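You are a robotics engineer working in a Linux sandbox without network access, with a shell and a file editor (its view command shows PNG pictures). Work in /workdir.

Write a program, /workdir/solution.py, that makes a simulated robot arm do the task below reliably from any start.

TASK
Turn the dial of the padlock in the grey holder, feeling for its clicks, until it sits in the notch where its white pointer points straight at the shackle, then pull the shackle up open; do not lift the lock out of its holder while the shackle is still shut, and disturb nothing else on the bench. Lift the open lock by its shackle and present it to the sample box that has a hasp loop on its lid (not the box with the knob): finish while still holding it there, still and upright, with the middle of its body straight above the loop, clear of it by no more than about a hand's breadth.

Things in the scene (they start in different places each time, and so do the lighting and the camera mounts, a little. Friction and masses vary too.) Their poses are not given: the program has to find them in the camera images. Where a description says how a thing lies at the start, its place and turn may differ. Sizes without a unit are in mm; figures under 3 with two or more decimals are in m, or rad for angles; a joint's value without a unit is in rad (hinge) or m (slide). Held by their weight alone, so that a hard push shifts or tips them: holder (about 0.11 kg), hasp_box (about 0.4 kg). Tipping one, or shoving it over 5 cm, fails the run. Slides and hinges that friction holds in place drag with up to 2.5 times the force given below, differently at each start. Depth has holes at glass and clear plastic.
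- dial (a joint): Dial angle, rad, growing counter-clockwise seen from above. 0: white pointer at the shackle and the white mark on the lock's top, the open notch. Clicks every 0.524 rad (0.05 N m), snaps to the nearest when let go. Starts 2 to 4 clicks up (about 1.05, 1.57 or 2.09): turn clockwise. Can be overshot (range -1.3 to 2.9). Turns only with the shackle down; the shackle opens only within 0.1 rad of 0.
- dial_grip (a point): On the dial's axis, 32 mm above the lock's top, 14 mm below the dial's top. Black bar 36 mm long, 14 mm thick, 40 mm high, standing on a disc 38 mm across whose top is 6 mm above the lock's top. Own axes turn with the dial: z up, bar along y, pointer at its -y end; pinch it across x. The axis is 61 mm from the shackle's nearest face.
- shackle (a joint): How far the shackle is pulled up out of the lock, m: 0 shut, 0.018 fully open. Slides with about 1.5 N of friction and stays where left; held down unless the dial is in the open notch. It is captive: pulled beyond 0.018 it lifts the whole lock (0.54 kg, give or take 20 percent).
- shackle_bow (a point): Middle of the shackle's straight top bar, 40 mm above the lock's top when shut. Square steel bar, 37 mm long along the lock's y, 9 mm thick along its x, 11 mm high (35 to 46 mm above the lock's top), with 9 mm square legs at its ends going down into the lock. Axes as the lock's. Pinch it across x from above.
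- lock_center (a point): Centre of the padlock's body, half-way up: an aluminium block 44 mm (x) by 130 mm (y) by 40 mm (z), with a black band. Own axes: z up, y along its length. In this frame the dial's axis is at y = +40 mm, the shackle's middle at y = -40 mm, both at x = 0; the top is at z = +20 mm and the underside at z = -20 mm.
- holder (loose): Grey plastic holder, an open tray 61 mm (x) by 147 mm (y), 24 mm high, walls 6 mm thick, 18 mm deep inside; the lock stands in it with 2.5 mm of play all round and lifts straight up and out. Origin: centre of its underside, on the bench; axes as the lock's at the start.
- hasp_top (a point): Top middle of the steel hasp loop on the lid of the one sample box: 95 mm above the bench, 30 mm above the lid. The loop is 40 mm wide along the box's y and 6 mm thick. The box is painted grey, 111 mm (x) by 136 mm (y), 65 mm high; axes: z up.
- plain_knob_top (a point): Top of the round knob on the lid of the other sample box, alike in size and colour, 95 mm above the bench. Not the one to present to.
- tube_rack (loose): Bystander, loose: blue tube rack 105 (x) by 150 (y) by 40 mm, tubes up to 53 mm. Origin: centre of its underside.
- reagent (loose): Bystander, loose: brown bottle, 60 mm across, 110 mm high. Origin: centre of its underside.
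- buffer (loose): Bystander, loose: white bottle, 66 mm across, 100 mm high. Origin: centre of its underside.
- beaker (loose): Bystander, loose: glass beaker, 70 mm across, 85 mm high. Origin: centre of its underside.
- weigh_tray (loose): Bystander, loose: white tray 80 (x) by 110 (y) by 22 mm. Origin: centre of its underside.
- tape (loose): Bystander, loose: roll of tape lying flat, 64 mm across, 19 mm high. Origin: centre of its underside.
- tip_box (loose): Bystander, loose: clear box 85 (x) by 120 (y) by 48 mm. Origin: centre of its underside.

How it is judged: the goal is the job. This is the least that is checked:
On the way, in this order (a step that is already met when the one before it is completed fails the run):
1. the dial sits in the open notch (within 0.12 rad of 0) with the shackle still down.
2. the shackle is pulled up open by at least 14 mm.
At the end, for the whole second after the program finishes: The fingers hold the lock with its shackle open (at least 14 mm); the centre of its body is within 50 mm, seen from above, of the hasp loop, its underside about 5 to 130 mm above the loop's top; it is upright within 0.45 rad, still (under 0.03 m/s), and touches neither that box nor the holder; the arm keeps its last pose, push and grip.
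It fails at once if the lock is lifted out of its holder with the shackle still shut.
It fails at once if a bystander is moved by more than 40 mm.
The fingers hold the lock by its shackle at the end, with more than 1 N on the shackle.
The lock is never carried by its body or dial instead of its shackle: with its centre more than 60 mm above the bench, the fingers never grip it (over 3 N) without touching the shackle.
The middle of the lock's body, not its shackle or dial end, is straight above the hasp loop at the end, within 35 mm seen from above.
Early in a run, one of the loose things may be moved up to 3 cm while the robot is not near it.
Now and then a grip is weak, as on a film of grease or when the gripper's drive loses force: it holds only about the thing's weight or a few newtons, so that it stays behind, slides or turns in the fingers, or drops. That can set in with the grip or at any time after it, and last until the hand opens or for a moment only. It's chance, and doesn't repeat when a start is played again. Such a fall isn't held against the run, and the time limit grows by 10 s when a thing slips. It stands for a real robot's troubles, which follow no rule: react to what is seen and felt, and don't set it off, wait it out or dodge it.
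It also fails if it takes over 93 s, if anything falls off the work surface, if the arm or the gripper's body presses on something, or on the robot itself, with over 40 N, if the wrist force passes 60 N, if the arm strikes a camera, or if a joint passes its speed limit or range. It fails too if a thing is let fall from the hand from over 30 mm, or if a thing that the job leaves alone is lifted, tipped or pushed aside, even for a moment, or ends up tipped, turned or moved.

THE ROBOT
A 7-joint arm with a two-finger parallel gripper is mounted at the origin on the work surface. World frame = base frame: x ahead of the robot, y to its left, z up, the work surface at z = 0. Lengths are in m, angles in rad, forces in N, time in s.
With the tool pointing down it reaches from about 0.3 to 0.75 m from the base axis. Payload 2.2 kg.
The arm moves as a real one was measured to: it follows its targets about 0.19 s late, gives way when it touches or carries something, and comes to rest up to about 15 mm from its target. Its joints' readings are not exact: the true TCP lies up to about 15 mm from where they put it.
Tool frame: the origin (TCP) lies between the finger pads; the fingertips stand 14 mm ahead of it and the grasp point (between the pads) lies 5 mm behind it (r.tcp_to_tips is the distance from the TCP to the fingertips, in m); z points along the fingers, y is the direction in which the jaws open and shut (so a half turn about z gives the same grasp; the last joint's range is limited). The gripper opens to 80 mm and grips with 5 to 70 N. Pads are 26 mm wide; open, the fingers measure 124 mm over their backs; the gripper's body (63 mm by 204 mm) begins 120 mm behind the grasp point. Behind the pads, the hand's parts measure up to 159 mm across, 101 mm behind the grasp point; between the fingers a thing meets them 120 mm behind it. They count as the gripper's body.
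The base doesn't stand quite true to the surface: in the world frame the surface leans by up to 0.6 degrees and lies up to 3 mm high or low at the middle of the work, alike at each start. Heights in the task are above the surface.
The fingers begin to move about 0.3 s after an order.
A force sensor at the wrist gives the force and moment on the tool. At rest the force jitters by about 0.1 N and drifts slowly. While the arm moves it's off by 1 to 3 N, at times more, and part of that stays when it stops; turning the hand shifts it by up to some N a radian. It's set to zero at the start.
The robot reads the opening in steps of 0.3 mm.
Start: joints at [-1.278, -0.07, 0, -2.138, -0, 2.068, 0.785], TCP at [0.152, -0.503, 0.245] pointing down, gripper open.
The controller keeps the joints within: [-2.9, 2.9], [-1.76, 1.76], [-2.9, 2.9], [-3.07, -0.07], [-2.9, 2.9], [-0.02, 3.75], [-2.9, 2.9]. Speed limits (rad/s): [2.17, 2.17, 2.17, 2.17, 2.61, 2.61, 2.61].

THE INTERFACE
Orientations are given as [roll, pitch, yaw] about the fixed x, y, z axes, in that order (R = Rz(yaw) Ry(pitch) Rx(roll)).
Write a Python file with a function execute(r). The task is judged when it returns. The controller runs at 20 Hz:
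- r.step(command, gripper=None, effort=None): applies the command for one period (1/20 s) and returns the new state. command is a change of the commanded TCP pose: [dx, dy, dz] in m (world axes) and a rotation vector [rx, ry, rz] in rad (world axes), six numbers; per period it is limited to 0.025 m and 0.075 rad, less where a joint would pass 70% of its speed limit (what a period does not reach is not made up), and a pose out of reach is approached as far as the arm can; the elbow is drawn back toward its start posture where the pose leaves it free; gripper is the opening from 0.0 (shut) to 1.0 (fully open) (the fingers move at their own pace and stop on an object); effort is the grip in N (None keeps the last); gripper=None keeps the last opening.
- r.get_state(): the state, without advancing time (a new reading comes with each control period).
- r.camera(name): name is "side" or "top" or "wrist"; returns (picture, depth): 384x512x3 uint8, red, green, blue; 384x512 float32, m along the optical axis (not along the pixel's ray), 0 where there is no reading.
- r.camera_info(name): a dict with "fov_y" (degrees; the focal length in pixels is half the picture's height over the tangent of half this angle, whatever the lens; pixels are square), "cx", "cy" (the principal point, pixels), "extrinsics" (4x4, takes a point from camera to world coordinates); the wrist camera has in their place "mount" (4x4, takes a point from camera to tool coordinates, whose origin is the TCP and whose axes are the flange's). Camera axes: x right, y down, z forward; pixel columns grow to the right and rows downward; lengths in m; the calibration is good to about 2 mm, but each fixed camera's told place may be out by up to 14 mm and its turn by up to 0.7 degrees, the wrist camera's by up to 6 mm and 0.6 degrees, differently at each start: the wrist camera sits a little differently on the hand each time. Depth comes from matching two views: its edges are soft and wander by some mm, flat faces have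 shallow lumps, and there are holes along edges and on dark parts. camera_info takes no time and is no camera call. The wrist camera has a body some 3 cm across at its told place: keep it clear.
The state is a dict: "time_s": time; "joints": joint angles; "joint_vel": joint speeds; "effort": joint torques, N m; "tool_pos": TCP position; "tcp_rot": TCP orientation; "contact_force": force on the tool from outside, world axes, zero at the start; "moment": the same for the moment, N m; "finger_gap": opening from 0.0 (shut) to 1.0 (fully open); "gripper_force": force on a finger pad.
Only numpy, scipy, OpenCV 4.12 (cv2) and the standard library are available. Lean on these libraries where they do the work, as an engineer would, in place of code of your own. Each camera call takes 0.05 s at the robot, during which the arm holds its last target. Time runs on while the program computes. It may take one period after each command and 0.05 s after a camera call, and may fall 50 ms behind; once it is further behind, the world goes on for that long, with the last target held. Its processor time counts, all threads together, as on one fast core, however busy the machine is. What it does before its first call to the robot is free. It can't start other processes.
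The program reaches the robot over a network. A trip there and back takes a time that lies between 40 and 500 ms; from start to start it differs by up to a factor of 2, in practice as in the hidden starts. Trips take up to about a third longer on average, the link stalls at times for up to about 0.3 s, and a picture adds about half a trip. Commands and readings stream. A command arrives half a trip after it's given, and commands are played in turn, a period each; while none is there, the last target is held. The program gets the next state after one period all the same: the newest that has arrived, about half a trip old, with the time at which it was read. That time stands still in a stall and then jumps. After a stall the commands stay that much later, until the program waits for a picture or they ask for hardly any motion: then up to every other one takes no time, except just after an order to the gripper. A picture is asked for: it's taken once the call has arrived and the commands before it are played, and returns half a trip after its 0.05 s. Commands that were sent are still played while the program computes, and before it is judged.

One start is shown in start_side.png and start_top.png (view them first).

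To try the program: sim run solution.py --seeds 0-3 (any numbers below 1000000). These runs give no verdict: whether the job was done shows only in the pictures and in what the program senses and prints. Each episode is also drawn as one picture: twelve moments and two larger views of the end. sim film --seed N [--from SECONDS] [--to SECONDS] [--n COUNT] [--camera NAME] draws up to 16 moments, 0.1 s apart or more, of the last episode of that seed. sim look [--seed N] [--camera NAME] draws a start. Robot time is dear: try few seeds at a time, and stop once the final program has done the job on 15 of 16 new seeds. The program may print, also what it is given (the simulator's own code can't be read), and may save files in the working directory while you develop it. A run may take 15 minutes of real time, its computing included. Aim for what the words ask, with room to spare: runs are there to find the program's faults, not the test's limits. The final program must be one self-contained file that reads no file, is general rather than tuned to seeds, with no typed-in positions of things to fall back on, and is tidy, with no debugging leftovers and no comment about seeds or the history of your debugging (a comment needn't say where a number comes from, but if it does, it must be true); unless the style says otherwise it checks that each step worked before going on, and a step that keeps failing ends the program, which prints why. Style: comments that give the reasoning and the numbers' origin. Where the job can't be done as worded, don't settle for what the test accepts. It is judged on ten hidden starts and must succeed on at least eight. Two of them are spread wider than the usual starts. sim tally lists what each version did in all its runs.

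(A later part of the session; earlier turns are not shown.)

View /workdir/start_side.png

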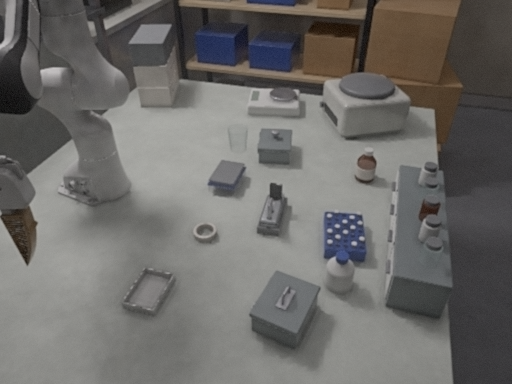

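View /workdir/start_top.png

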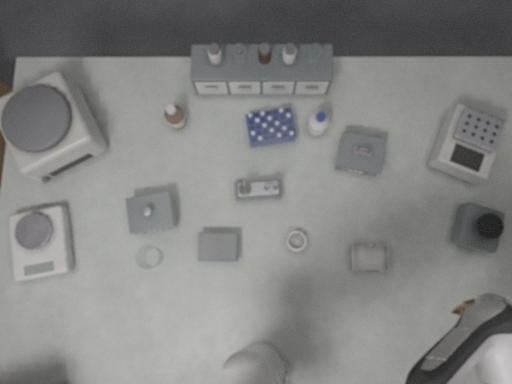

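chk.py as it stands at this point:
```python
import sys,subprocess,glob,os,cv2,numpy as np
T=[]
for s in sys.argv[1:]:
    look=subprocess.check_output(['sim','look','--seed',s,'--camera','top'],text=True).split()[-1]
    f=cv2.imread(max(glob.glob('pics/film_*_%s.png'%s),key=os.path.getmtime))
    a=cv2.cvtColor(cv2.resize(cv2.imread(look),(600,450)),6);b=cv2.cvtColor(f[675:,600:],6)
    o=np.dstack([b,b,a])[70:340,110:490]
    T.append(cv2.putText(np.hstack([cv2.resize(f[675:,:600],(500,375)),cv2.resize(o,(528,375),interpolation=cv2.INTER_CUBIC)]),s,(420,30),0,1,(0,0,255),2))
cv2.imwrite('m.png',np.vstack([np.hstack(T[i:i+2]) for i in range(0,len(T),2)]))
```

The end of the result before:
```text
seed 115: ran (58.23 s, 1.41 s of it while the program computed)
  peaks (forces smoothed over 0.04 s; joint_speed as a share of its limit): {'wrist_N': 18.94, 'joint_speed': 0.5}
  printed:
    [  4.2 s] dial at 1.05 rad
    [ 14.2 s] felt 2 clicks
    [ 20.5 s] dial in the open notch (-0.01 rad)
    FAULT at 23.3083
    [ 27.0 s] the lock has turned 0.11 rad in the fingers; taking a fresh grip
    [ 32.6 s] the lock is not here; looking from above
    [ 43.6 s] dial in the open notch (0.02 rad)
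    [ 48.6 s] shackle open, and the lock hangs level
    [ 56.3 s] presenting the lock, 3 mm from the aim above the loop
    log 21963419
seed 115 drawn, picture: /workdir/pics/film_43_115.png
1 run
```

```bash
cd /workdir; md5sum solution.py; sim run solution.py --seeds 200-207 | grep -v -e drawn -e printed; python3 chk.py 200 201 202 203 204 205 206 207
```

View /workdir/m.png

```text
e7934e2e7e5441957a18c139646d4922  solution.py
seed 200: ran (45.63 s, 0.54 s of it while the program computed)
  peaks (forces smoothed over 0.04 s; joint_speed as a share of its limit): {'wrist_N': 16.77, 'joint_speed': 0.46}
    [  4.9 s] dial at 1.05 rad
    [ 19.7 s] felt 2 clicks
    [ 24.9 s] dial in the open notch (0.01 rad)
    [ 37.4 s] shackle open, and the lock hangs level
    [ 44.2 s] presenting the lock, 2 mm from the aim above the loop
seed 201: ran (38.53 s, 0.57 s of it while the program computed)
  peaks (forces smoothed over 0.04 s; joint_speed as a share of its limit): {'wrist_N': 19.53, 'joint_speed': 0.5}
    [  4.5 s] dial at 2.10 rad
    [ 17.0 s] felt 4 clicks
    [ 24.0 s] dial in the open notch (-0.01 rad)
    [ 31.5 s] shackle open, and the lock hangs level
    [ 37.2 s] presenting the lock, 2 mm from the aim above the loop
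seed 202: ran (38.13 s, 0.57 s of it while the program computed)
  peaks (forces smoothed over 0.04 s; joint_speed as a share of its limit): {'wrist_N': 18.19, 'joint_speed': 0.49}
    [  4.8 s] dial at 1.03 rad
    [ 16.6 s] felt 2 clicks
    [ 22.9 s] dial in the open notch (-0.01 rad)
    [ 31.1 s] shackle open, and the lock hangs level
    [ 36.8 s] presenting the lock, 3 mm from the aim above the loop
seed 203: ran (43.34 s, 0.59 s of it while the program computed)
  peaks (forces smoothed over 0.04 s; joint_speed as a share of its limit): {'wrist_N': 17.99, 'joint_speed': 0.47}
    [  5.7 s] dial at 2.08 rad
    [ 22.4 s] felt 4 clicks
    [ 26.7 s] dial in the open notch (-0.00 rad)
    [ 36.0 s] shackle open, and the lock hangs level
    [ 42.0 s] presenting the lock, 7 mm from the aim above the loop
seed 204: ran (41.0 s, 0.57 s of it while the program computed)
  peaks (forces smoothed over 0.04 s; joint_speed as a share of its limit): {'wrist_N': 17.32, 'joint_speed': 0.5}
    [  4.6 s] dial at 2.07 rad
    [ 19.1 s] felt 4 clicks
    [ 25.4 s] dial in the open notch (-0.02 rad)
    [ 33.0 s] shackle open, and the lock hangs level
    [ 39.6 s] presenting the lock, 4 mm from the aim above the loop
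seed 205: ran (41.43 s, 0.56 s of it while the program computed)
  peaks (forces smoothed over 0.04 s; joint_speed as a share of its limit): {'wrist_N': 19.39, 'joint_speed': 0.48}
    [  5.1 s] dial at 1.55 rad
    [ 17.2 s] felt 3 clicks
    [ 24.4 s] dial in the open notch (0.01 rad)
    [ 33.2 s] shackle open, and the lock hangs level
    [ 40.1 s] presenting the lock, 2 mm from the aim above the loop
seed 206: ran (43.15 s, 0.51 s of it while the program computed)
  peaks (forces smoothed over 0.04 s; joint_speed as a share of its limit): {'wrist_N': 18.98, 'joint_speed': 0.49}
    [  5.0 s] dial at 1.58 rad
    [ 17.8 s] felt 3 clicks
    [ 24.2 s] dial in the open notch (0.01 rad)
    [ 34.4 s] shackle open, and the lock hangs level
    [ 41.8 s] presenting the lock, 4 mm from the aim above the loop
seed 207: ran (41.93 s, 0.56 s of it while the program computed)
  peaks (forces smoothed over 0.04 s; joint_speed as a share of its limit): {'wrist_N': 18.52, 'joint_speed': 0.5}
    [  4.8 s] dial at 1.80 rad
    [ 17.0 s] felt 3 clicks
    [ 23.5 s] dial in the open notch (-0.01 rad)
    [ 31.6 s] shackle open, and the lock hangs level
    [ 40.6 s] presenting the lock, 6 mm from the aim above the loop
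8 run
```

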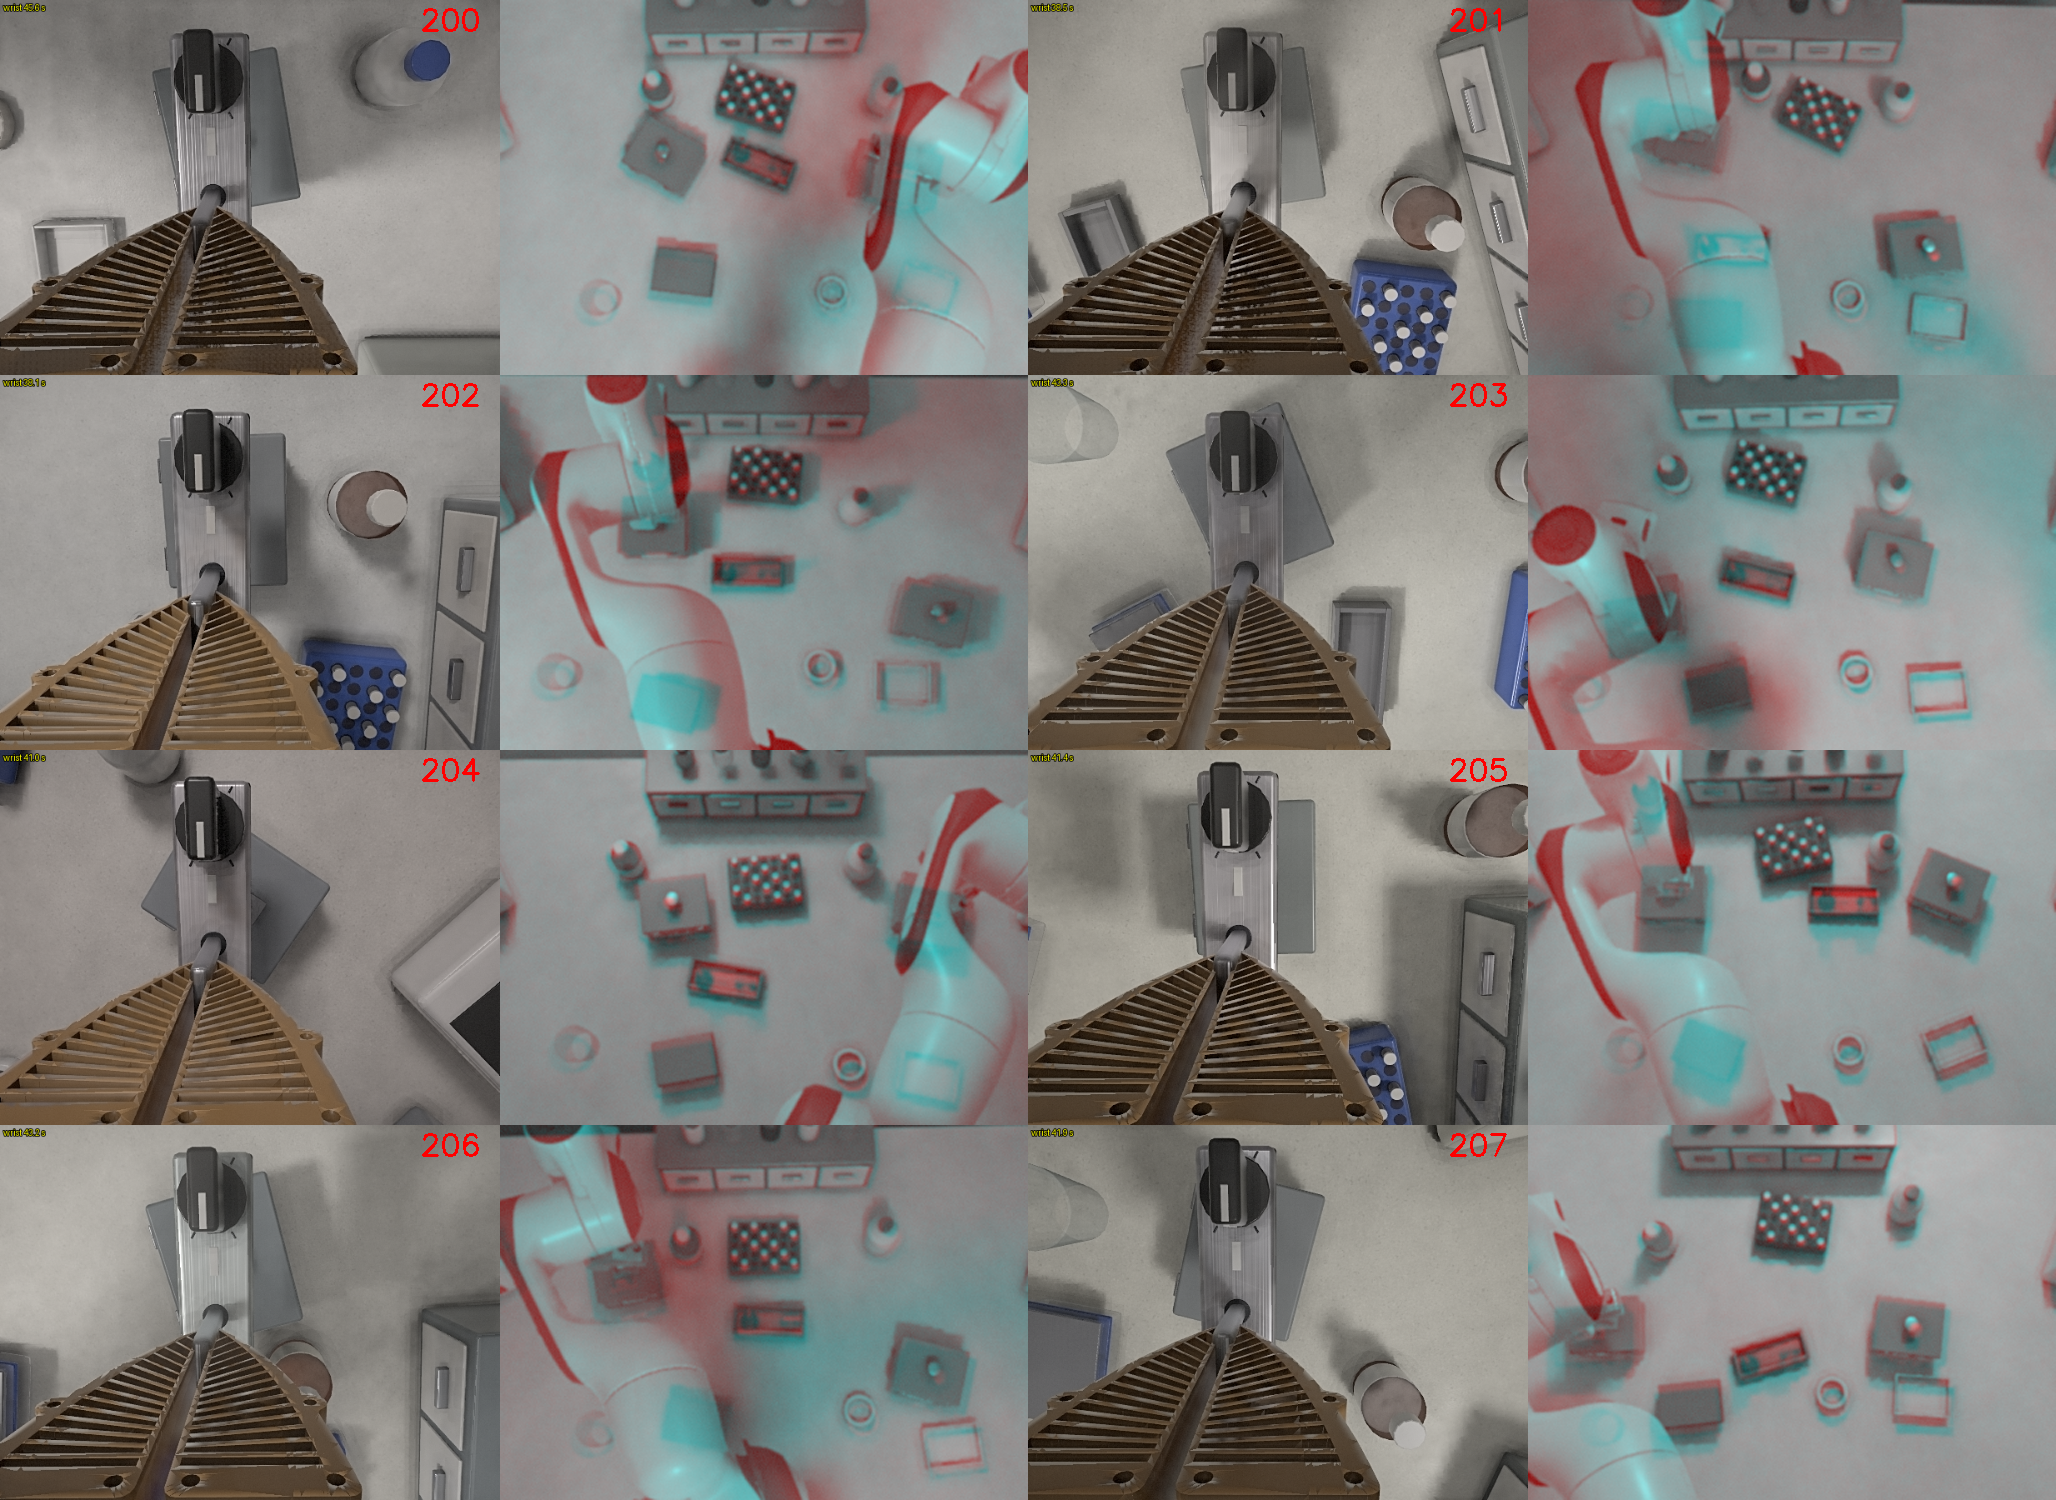

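```bash
cd /workdir; sim run solution.py --seeds 208-215 | grep -v -e drawn -e printed; python3 chk.py 208 209 210 211 212 213 214 215; md5sum solution.py; sim tally | tail -30
```

View /workdir/m.png

```text
seed 208: ran (42.99 s, 0.59 s of it while the program computed)
  peaks (forces smoothed over 0.04 s; joint_speed as a share of its limit): {'wrist_N': 17.71, 'joint_speed': 0.48}
    [  5.4 s] dial at 1.04 rad
    [ 17.5 s] felt 2 clicks
    [ 24.7 s] dial in the open notch (0.01 rad)
    [ 33.1 s] shackle open, and the lock hangs level
    [ 41.6 s] presenting the lock, 2 mm from the aim above the loop
seed 209: ran (43.18 s, 0.58 s of it while the program computed)
  peaks (forces smoothed over 0.04 s; joint_speed as a share of its limit): {'wrist_N': 19.66, 'joint_speed': 0.48}
    [  5.2 s] dial at 1.04 rad
    [ 21.5 s] felt 2 clicks
    [ 26.9 s] dial in the open notch (-0.00 rad)
    [ 35.6 s] shackle open, and the lock hangs level
    [ 41.8 s] presenting the lock, 7 mm from the aim above the loop
seed 210: ran (36.39 s, 0.51 s of it while the program computed)
  peaks (forces smoothed over 0.04 s; joint_speed as a share of its limit): {'wrist_N': 17.78, 'joint_speed': 0.5}
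    [  4.1 s] dial at 2.06 rad
    [ 15.9 s] felt 4 clicks
    [ 22.2 s] dial in the open notch (-0.00 rad)
    [ 28.2 s] shackle open, and the lock hangs level
    [ 35.0 s] presenting the lock, 3 mm from the aim above the loop
seed 211: ran (41.79 s, 0.53 s of it while the program computed)
  peaks (forces smoothed over 0.04 s; joint_speed as a share of its limit): {'wrist_N': 16.21, 'joint_speed': 0.48}
    [  5.5 s] dial at 1.04 rad
    [ 18.9 s] felt 2 clicks
    [ 25.8 s] dial in the open notch (-0.01 rad)
    [ 33.5 s] shackle open, and the lock hangs level
    [ 40.4 s] presenting the lock, 7 mm from the aim above the loop
seed 212: ran (39.84 s, 0.58 s of it while the program computed)
  peaks (forces smoothed over 0.04 s; joint_speed as a share of its limit): {'wrist_N': 17.49, 'joint_speed': 0.5}
    [  4.8 s] dial at 1.06 rad
    [ 16.8 s] felt 2 clicks
    [ 23.1 s] dial in the open notch (-0.02 rad)
    [ 30.7 s] shackle open, and the lock hangs level
    [ 38.5 s] presenting the lock, 0 mm from the aim above the loop
seed 213: ran (39.23 s, 0.57 s of it while the program computed)
  peaks (forces smoothed over 0.04 s; joint_speed as a share of its limit): {'wrist_N': 19.25, 'joint_speed': 0.48}
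    [  5.1 s] dial at 1.05 rad
    [ 16.5 s] felt 2 clicks
    [ 23.1 s] dial in the open notch (-0.00 rad)
    [ 30.1 s] shackle open, and the lock hangs level
    [ 37.9 s] presenting the lock, 1 mm from the aim above the loop
seed 214: ran (38.18 s, 0.57 s of it while the program computed)
  peaks (forces smoothed over 0.04 s; joint_speed as a share of its limit): {'wrist_N': 18.58, 'joint_speed': 0.5}
    [  4.3 s] dial at 1.65 rad
    [ 16.6 s] felt 3 clicks
    [ 23.1 s] dial in the open notch (0.00 rad)
    [ 30.3 s] shackle open, and the lock hangs level
    [ 36.8 s] presenting the lock, 4 mm from the aim above the loop
seed 215: ran (44.75 s, 0.55 s of it while the program computed)
  peaks (forces smoothed over 0.04 s; joint_speed as a share of its limit): {'wrist_N': 20.07, 'joint_speed': 0.49}
    [  4.6 s] dial at 2.08 rad
    [ 19.5 s] felt 4 clicks
    [ 26.4 s] dial in the open notch (0.00 rad)
    [ 34.9 s] shackle open, and the lock hangs level
    [ 43.4 s] presenting the lock, 3 mm from the aim above the loop
8 run
e7934e2e7e5441957a18c139646d4922  solution.py
versions 1-4: 12 runs
version 5, dev.py: 3 runs, on seeds 0,2-3; peak wrist force 20 N, highest fall 0 mm, largest shift of a thing to be left alone 0 mm
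version 6, dev.py: 1 runs, on seeds 4; peak wrist force 17 N, highest fall 0 mm, largest shift of a thing to be left alone 0 mm
version 7, dev.py: 1 runs, on seeds 5; peak wrist force 18 N, highest fall 0 mm, largest shift of a thing to be left alone 0 mm
version 8, dev.py: 1 runs, on seeds 6; peak wrist force 18 N, highest fall 1 mm, largest shift of a thing to be left alone 0 mm
version 9, dev.py: 3 runs, on seeds 7-9; peak wrist force 19 N, highest fall 109 mm, largest shift of a thing to be left alone 2 mm
version 10, dev.py: 1 runs, on seeds 10; peak wrist force 23 N, highest fall 0 mm, largest shift of a thing to be left alone 0 mm
version 11, dev.py: 1 runs, on seeds 11; peak wrist force 17 N, highest fall 0 mm, largest shift of a thing to be left alone 0 mm
version 12, dev.py: 2 runs, on seeds 8-9; peak wrist force 20 N, highest fall 101 mm, largest shift of a thing to be left alone 0 mm
version 13, solution.py: 16 runs, on seeds 100-115; peak wrist force 24 N, highest fall 0 mm, largest shift of a thing to be left alone 0 mm
version 14, dev.py: 1 runs, on seeds 108; peak wrist force 16 N, highest fall 0 mm, largest shift of a thing to be left alone 0 mm
version 15, dev.py: 1 runs, on seeds 115; peak wrist force 19 N, highest fall 0 mm, largest shift of a thing to be left alone 0 mm
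version 16, solution.py as it stands: 16 runs, on seeds 200-215; peak wrist force 20 N, highest fall 0 mm, largest shift of a thing to be left alone 0 mm
```

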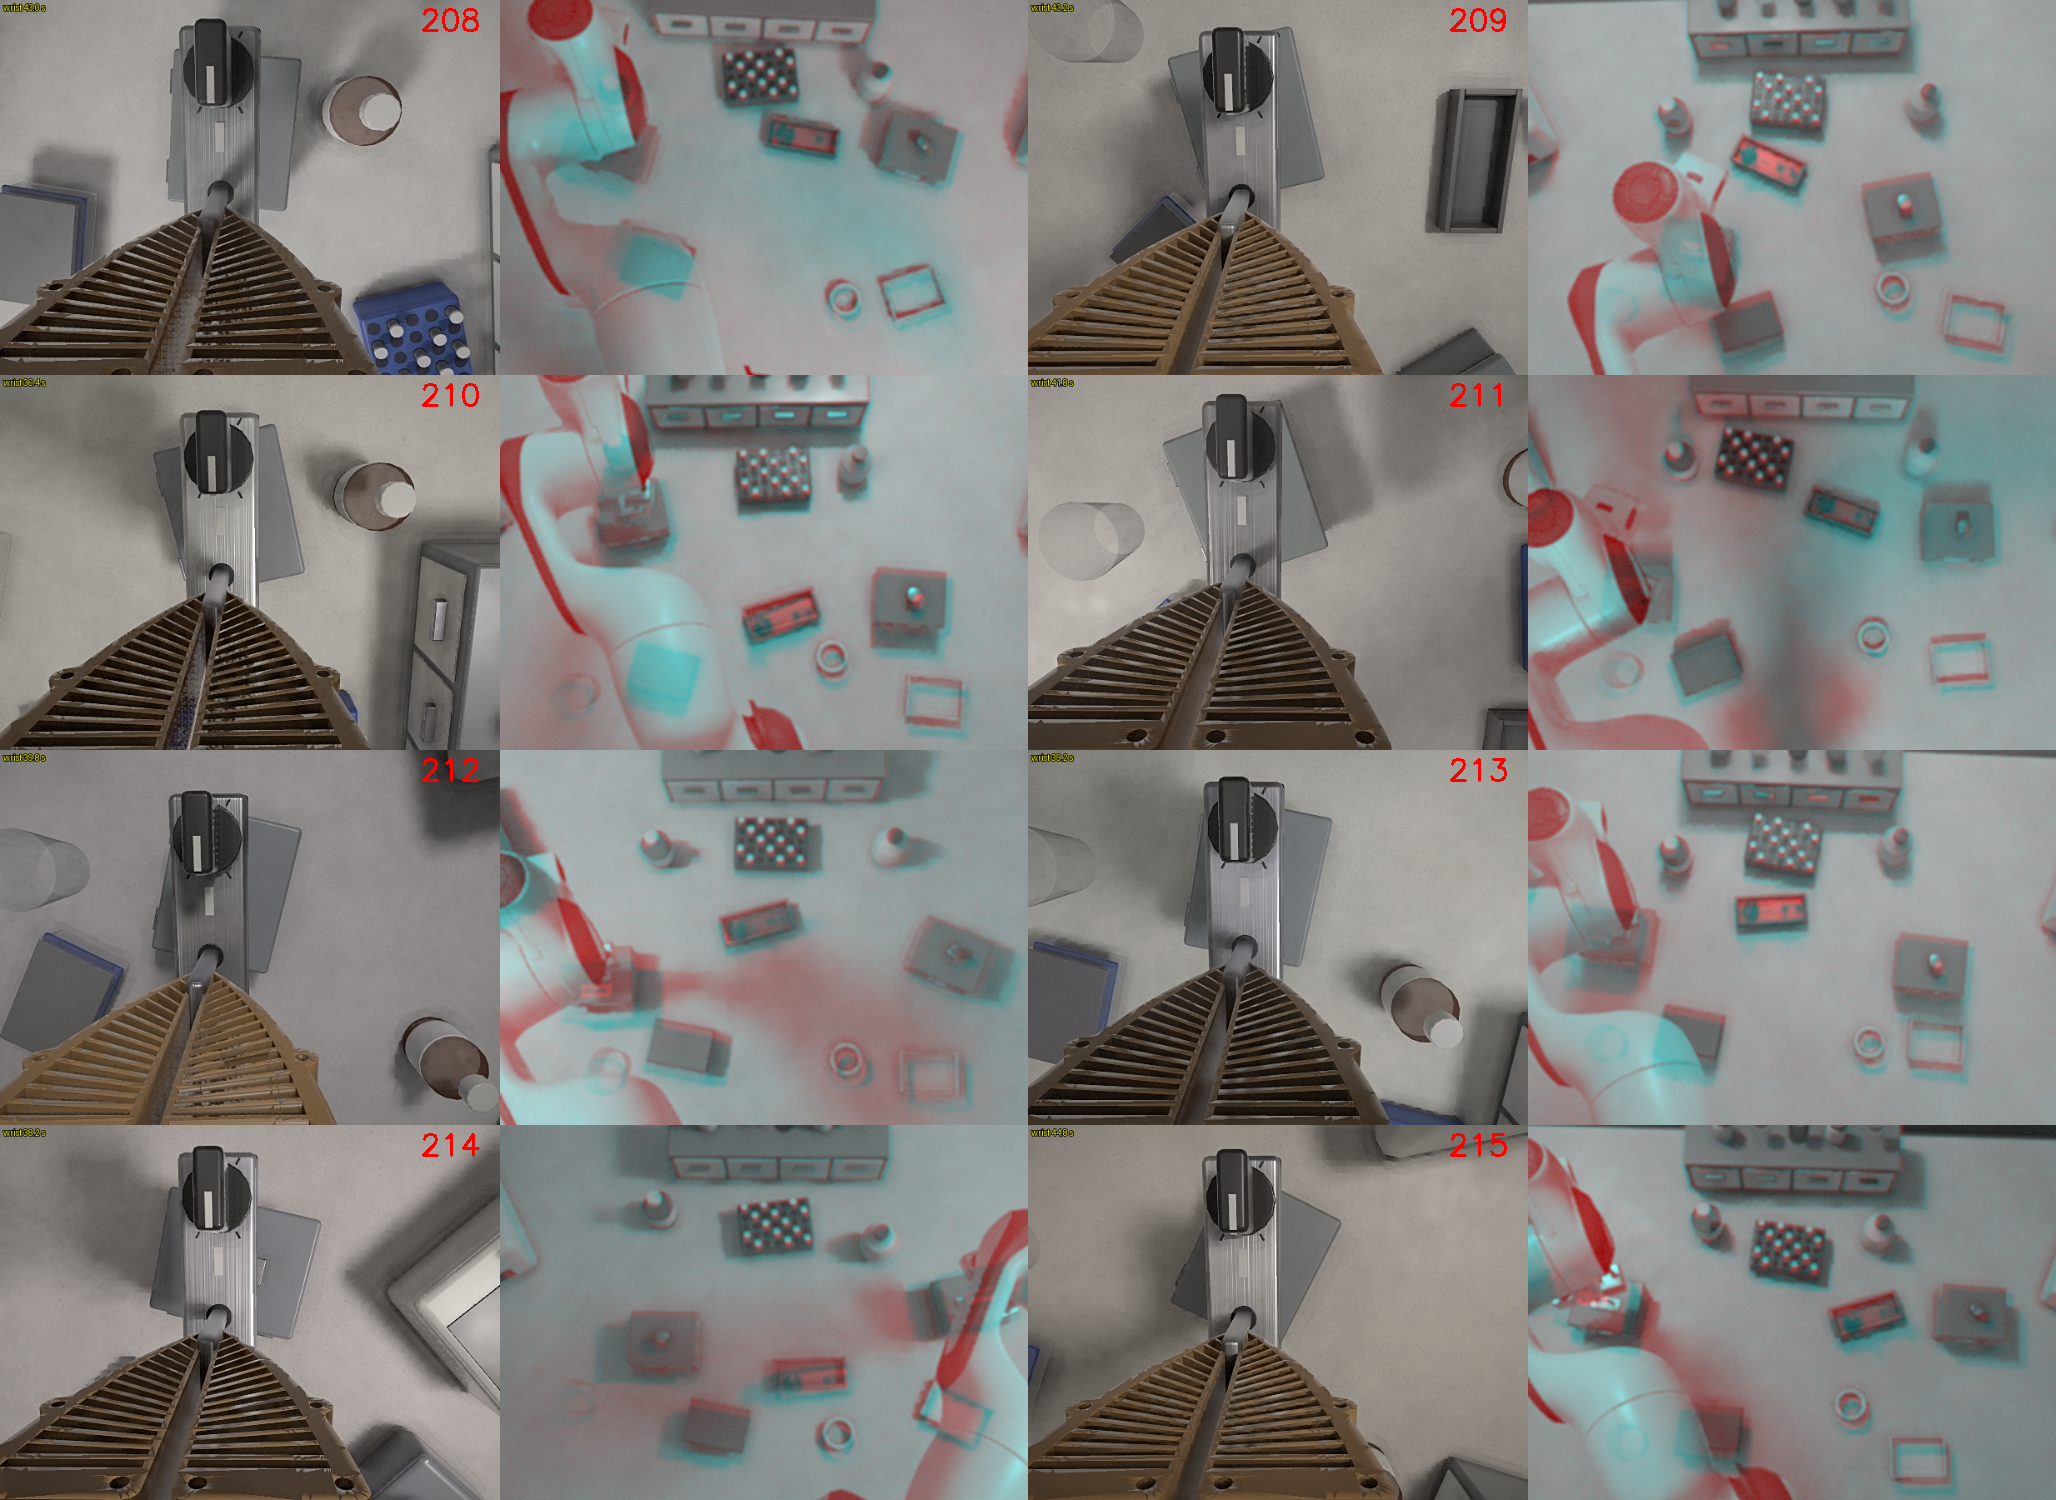

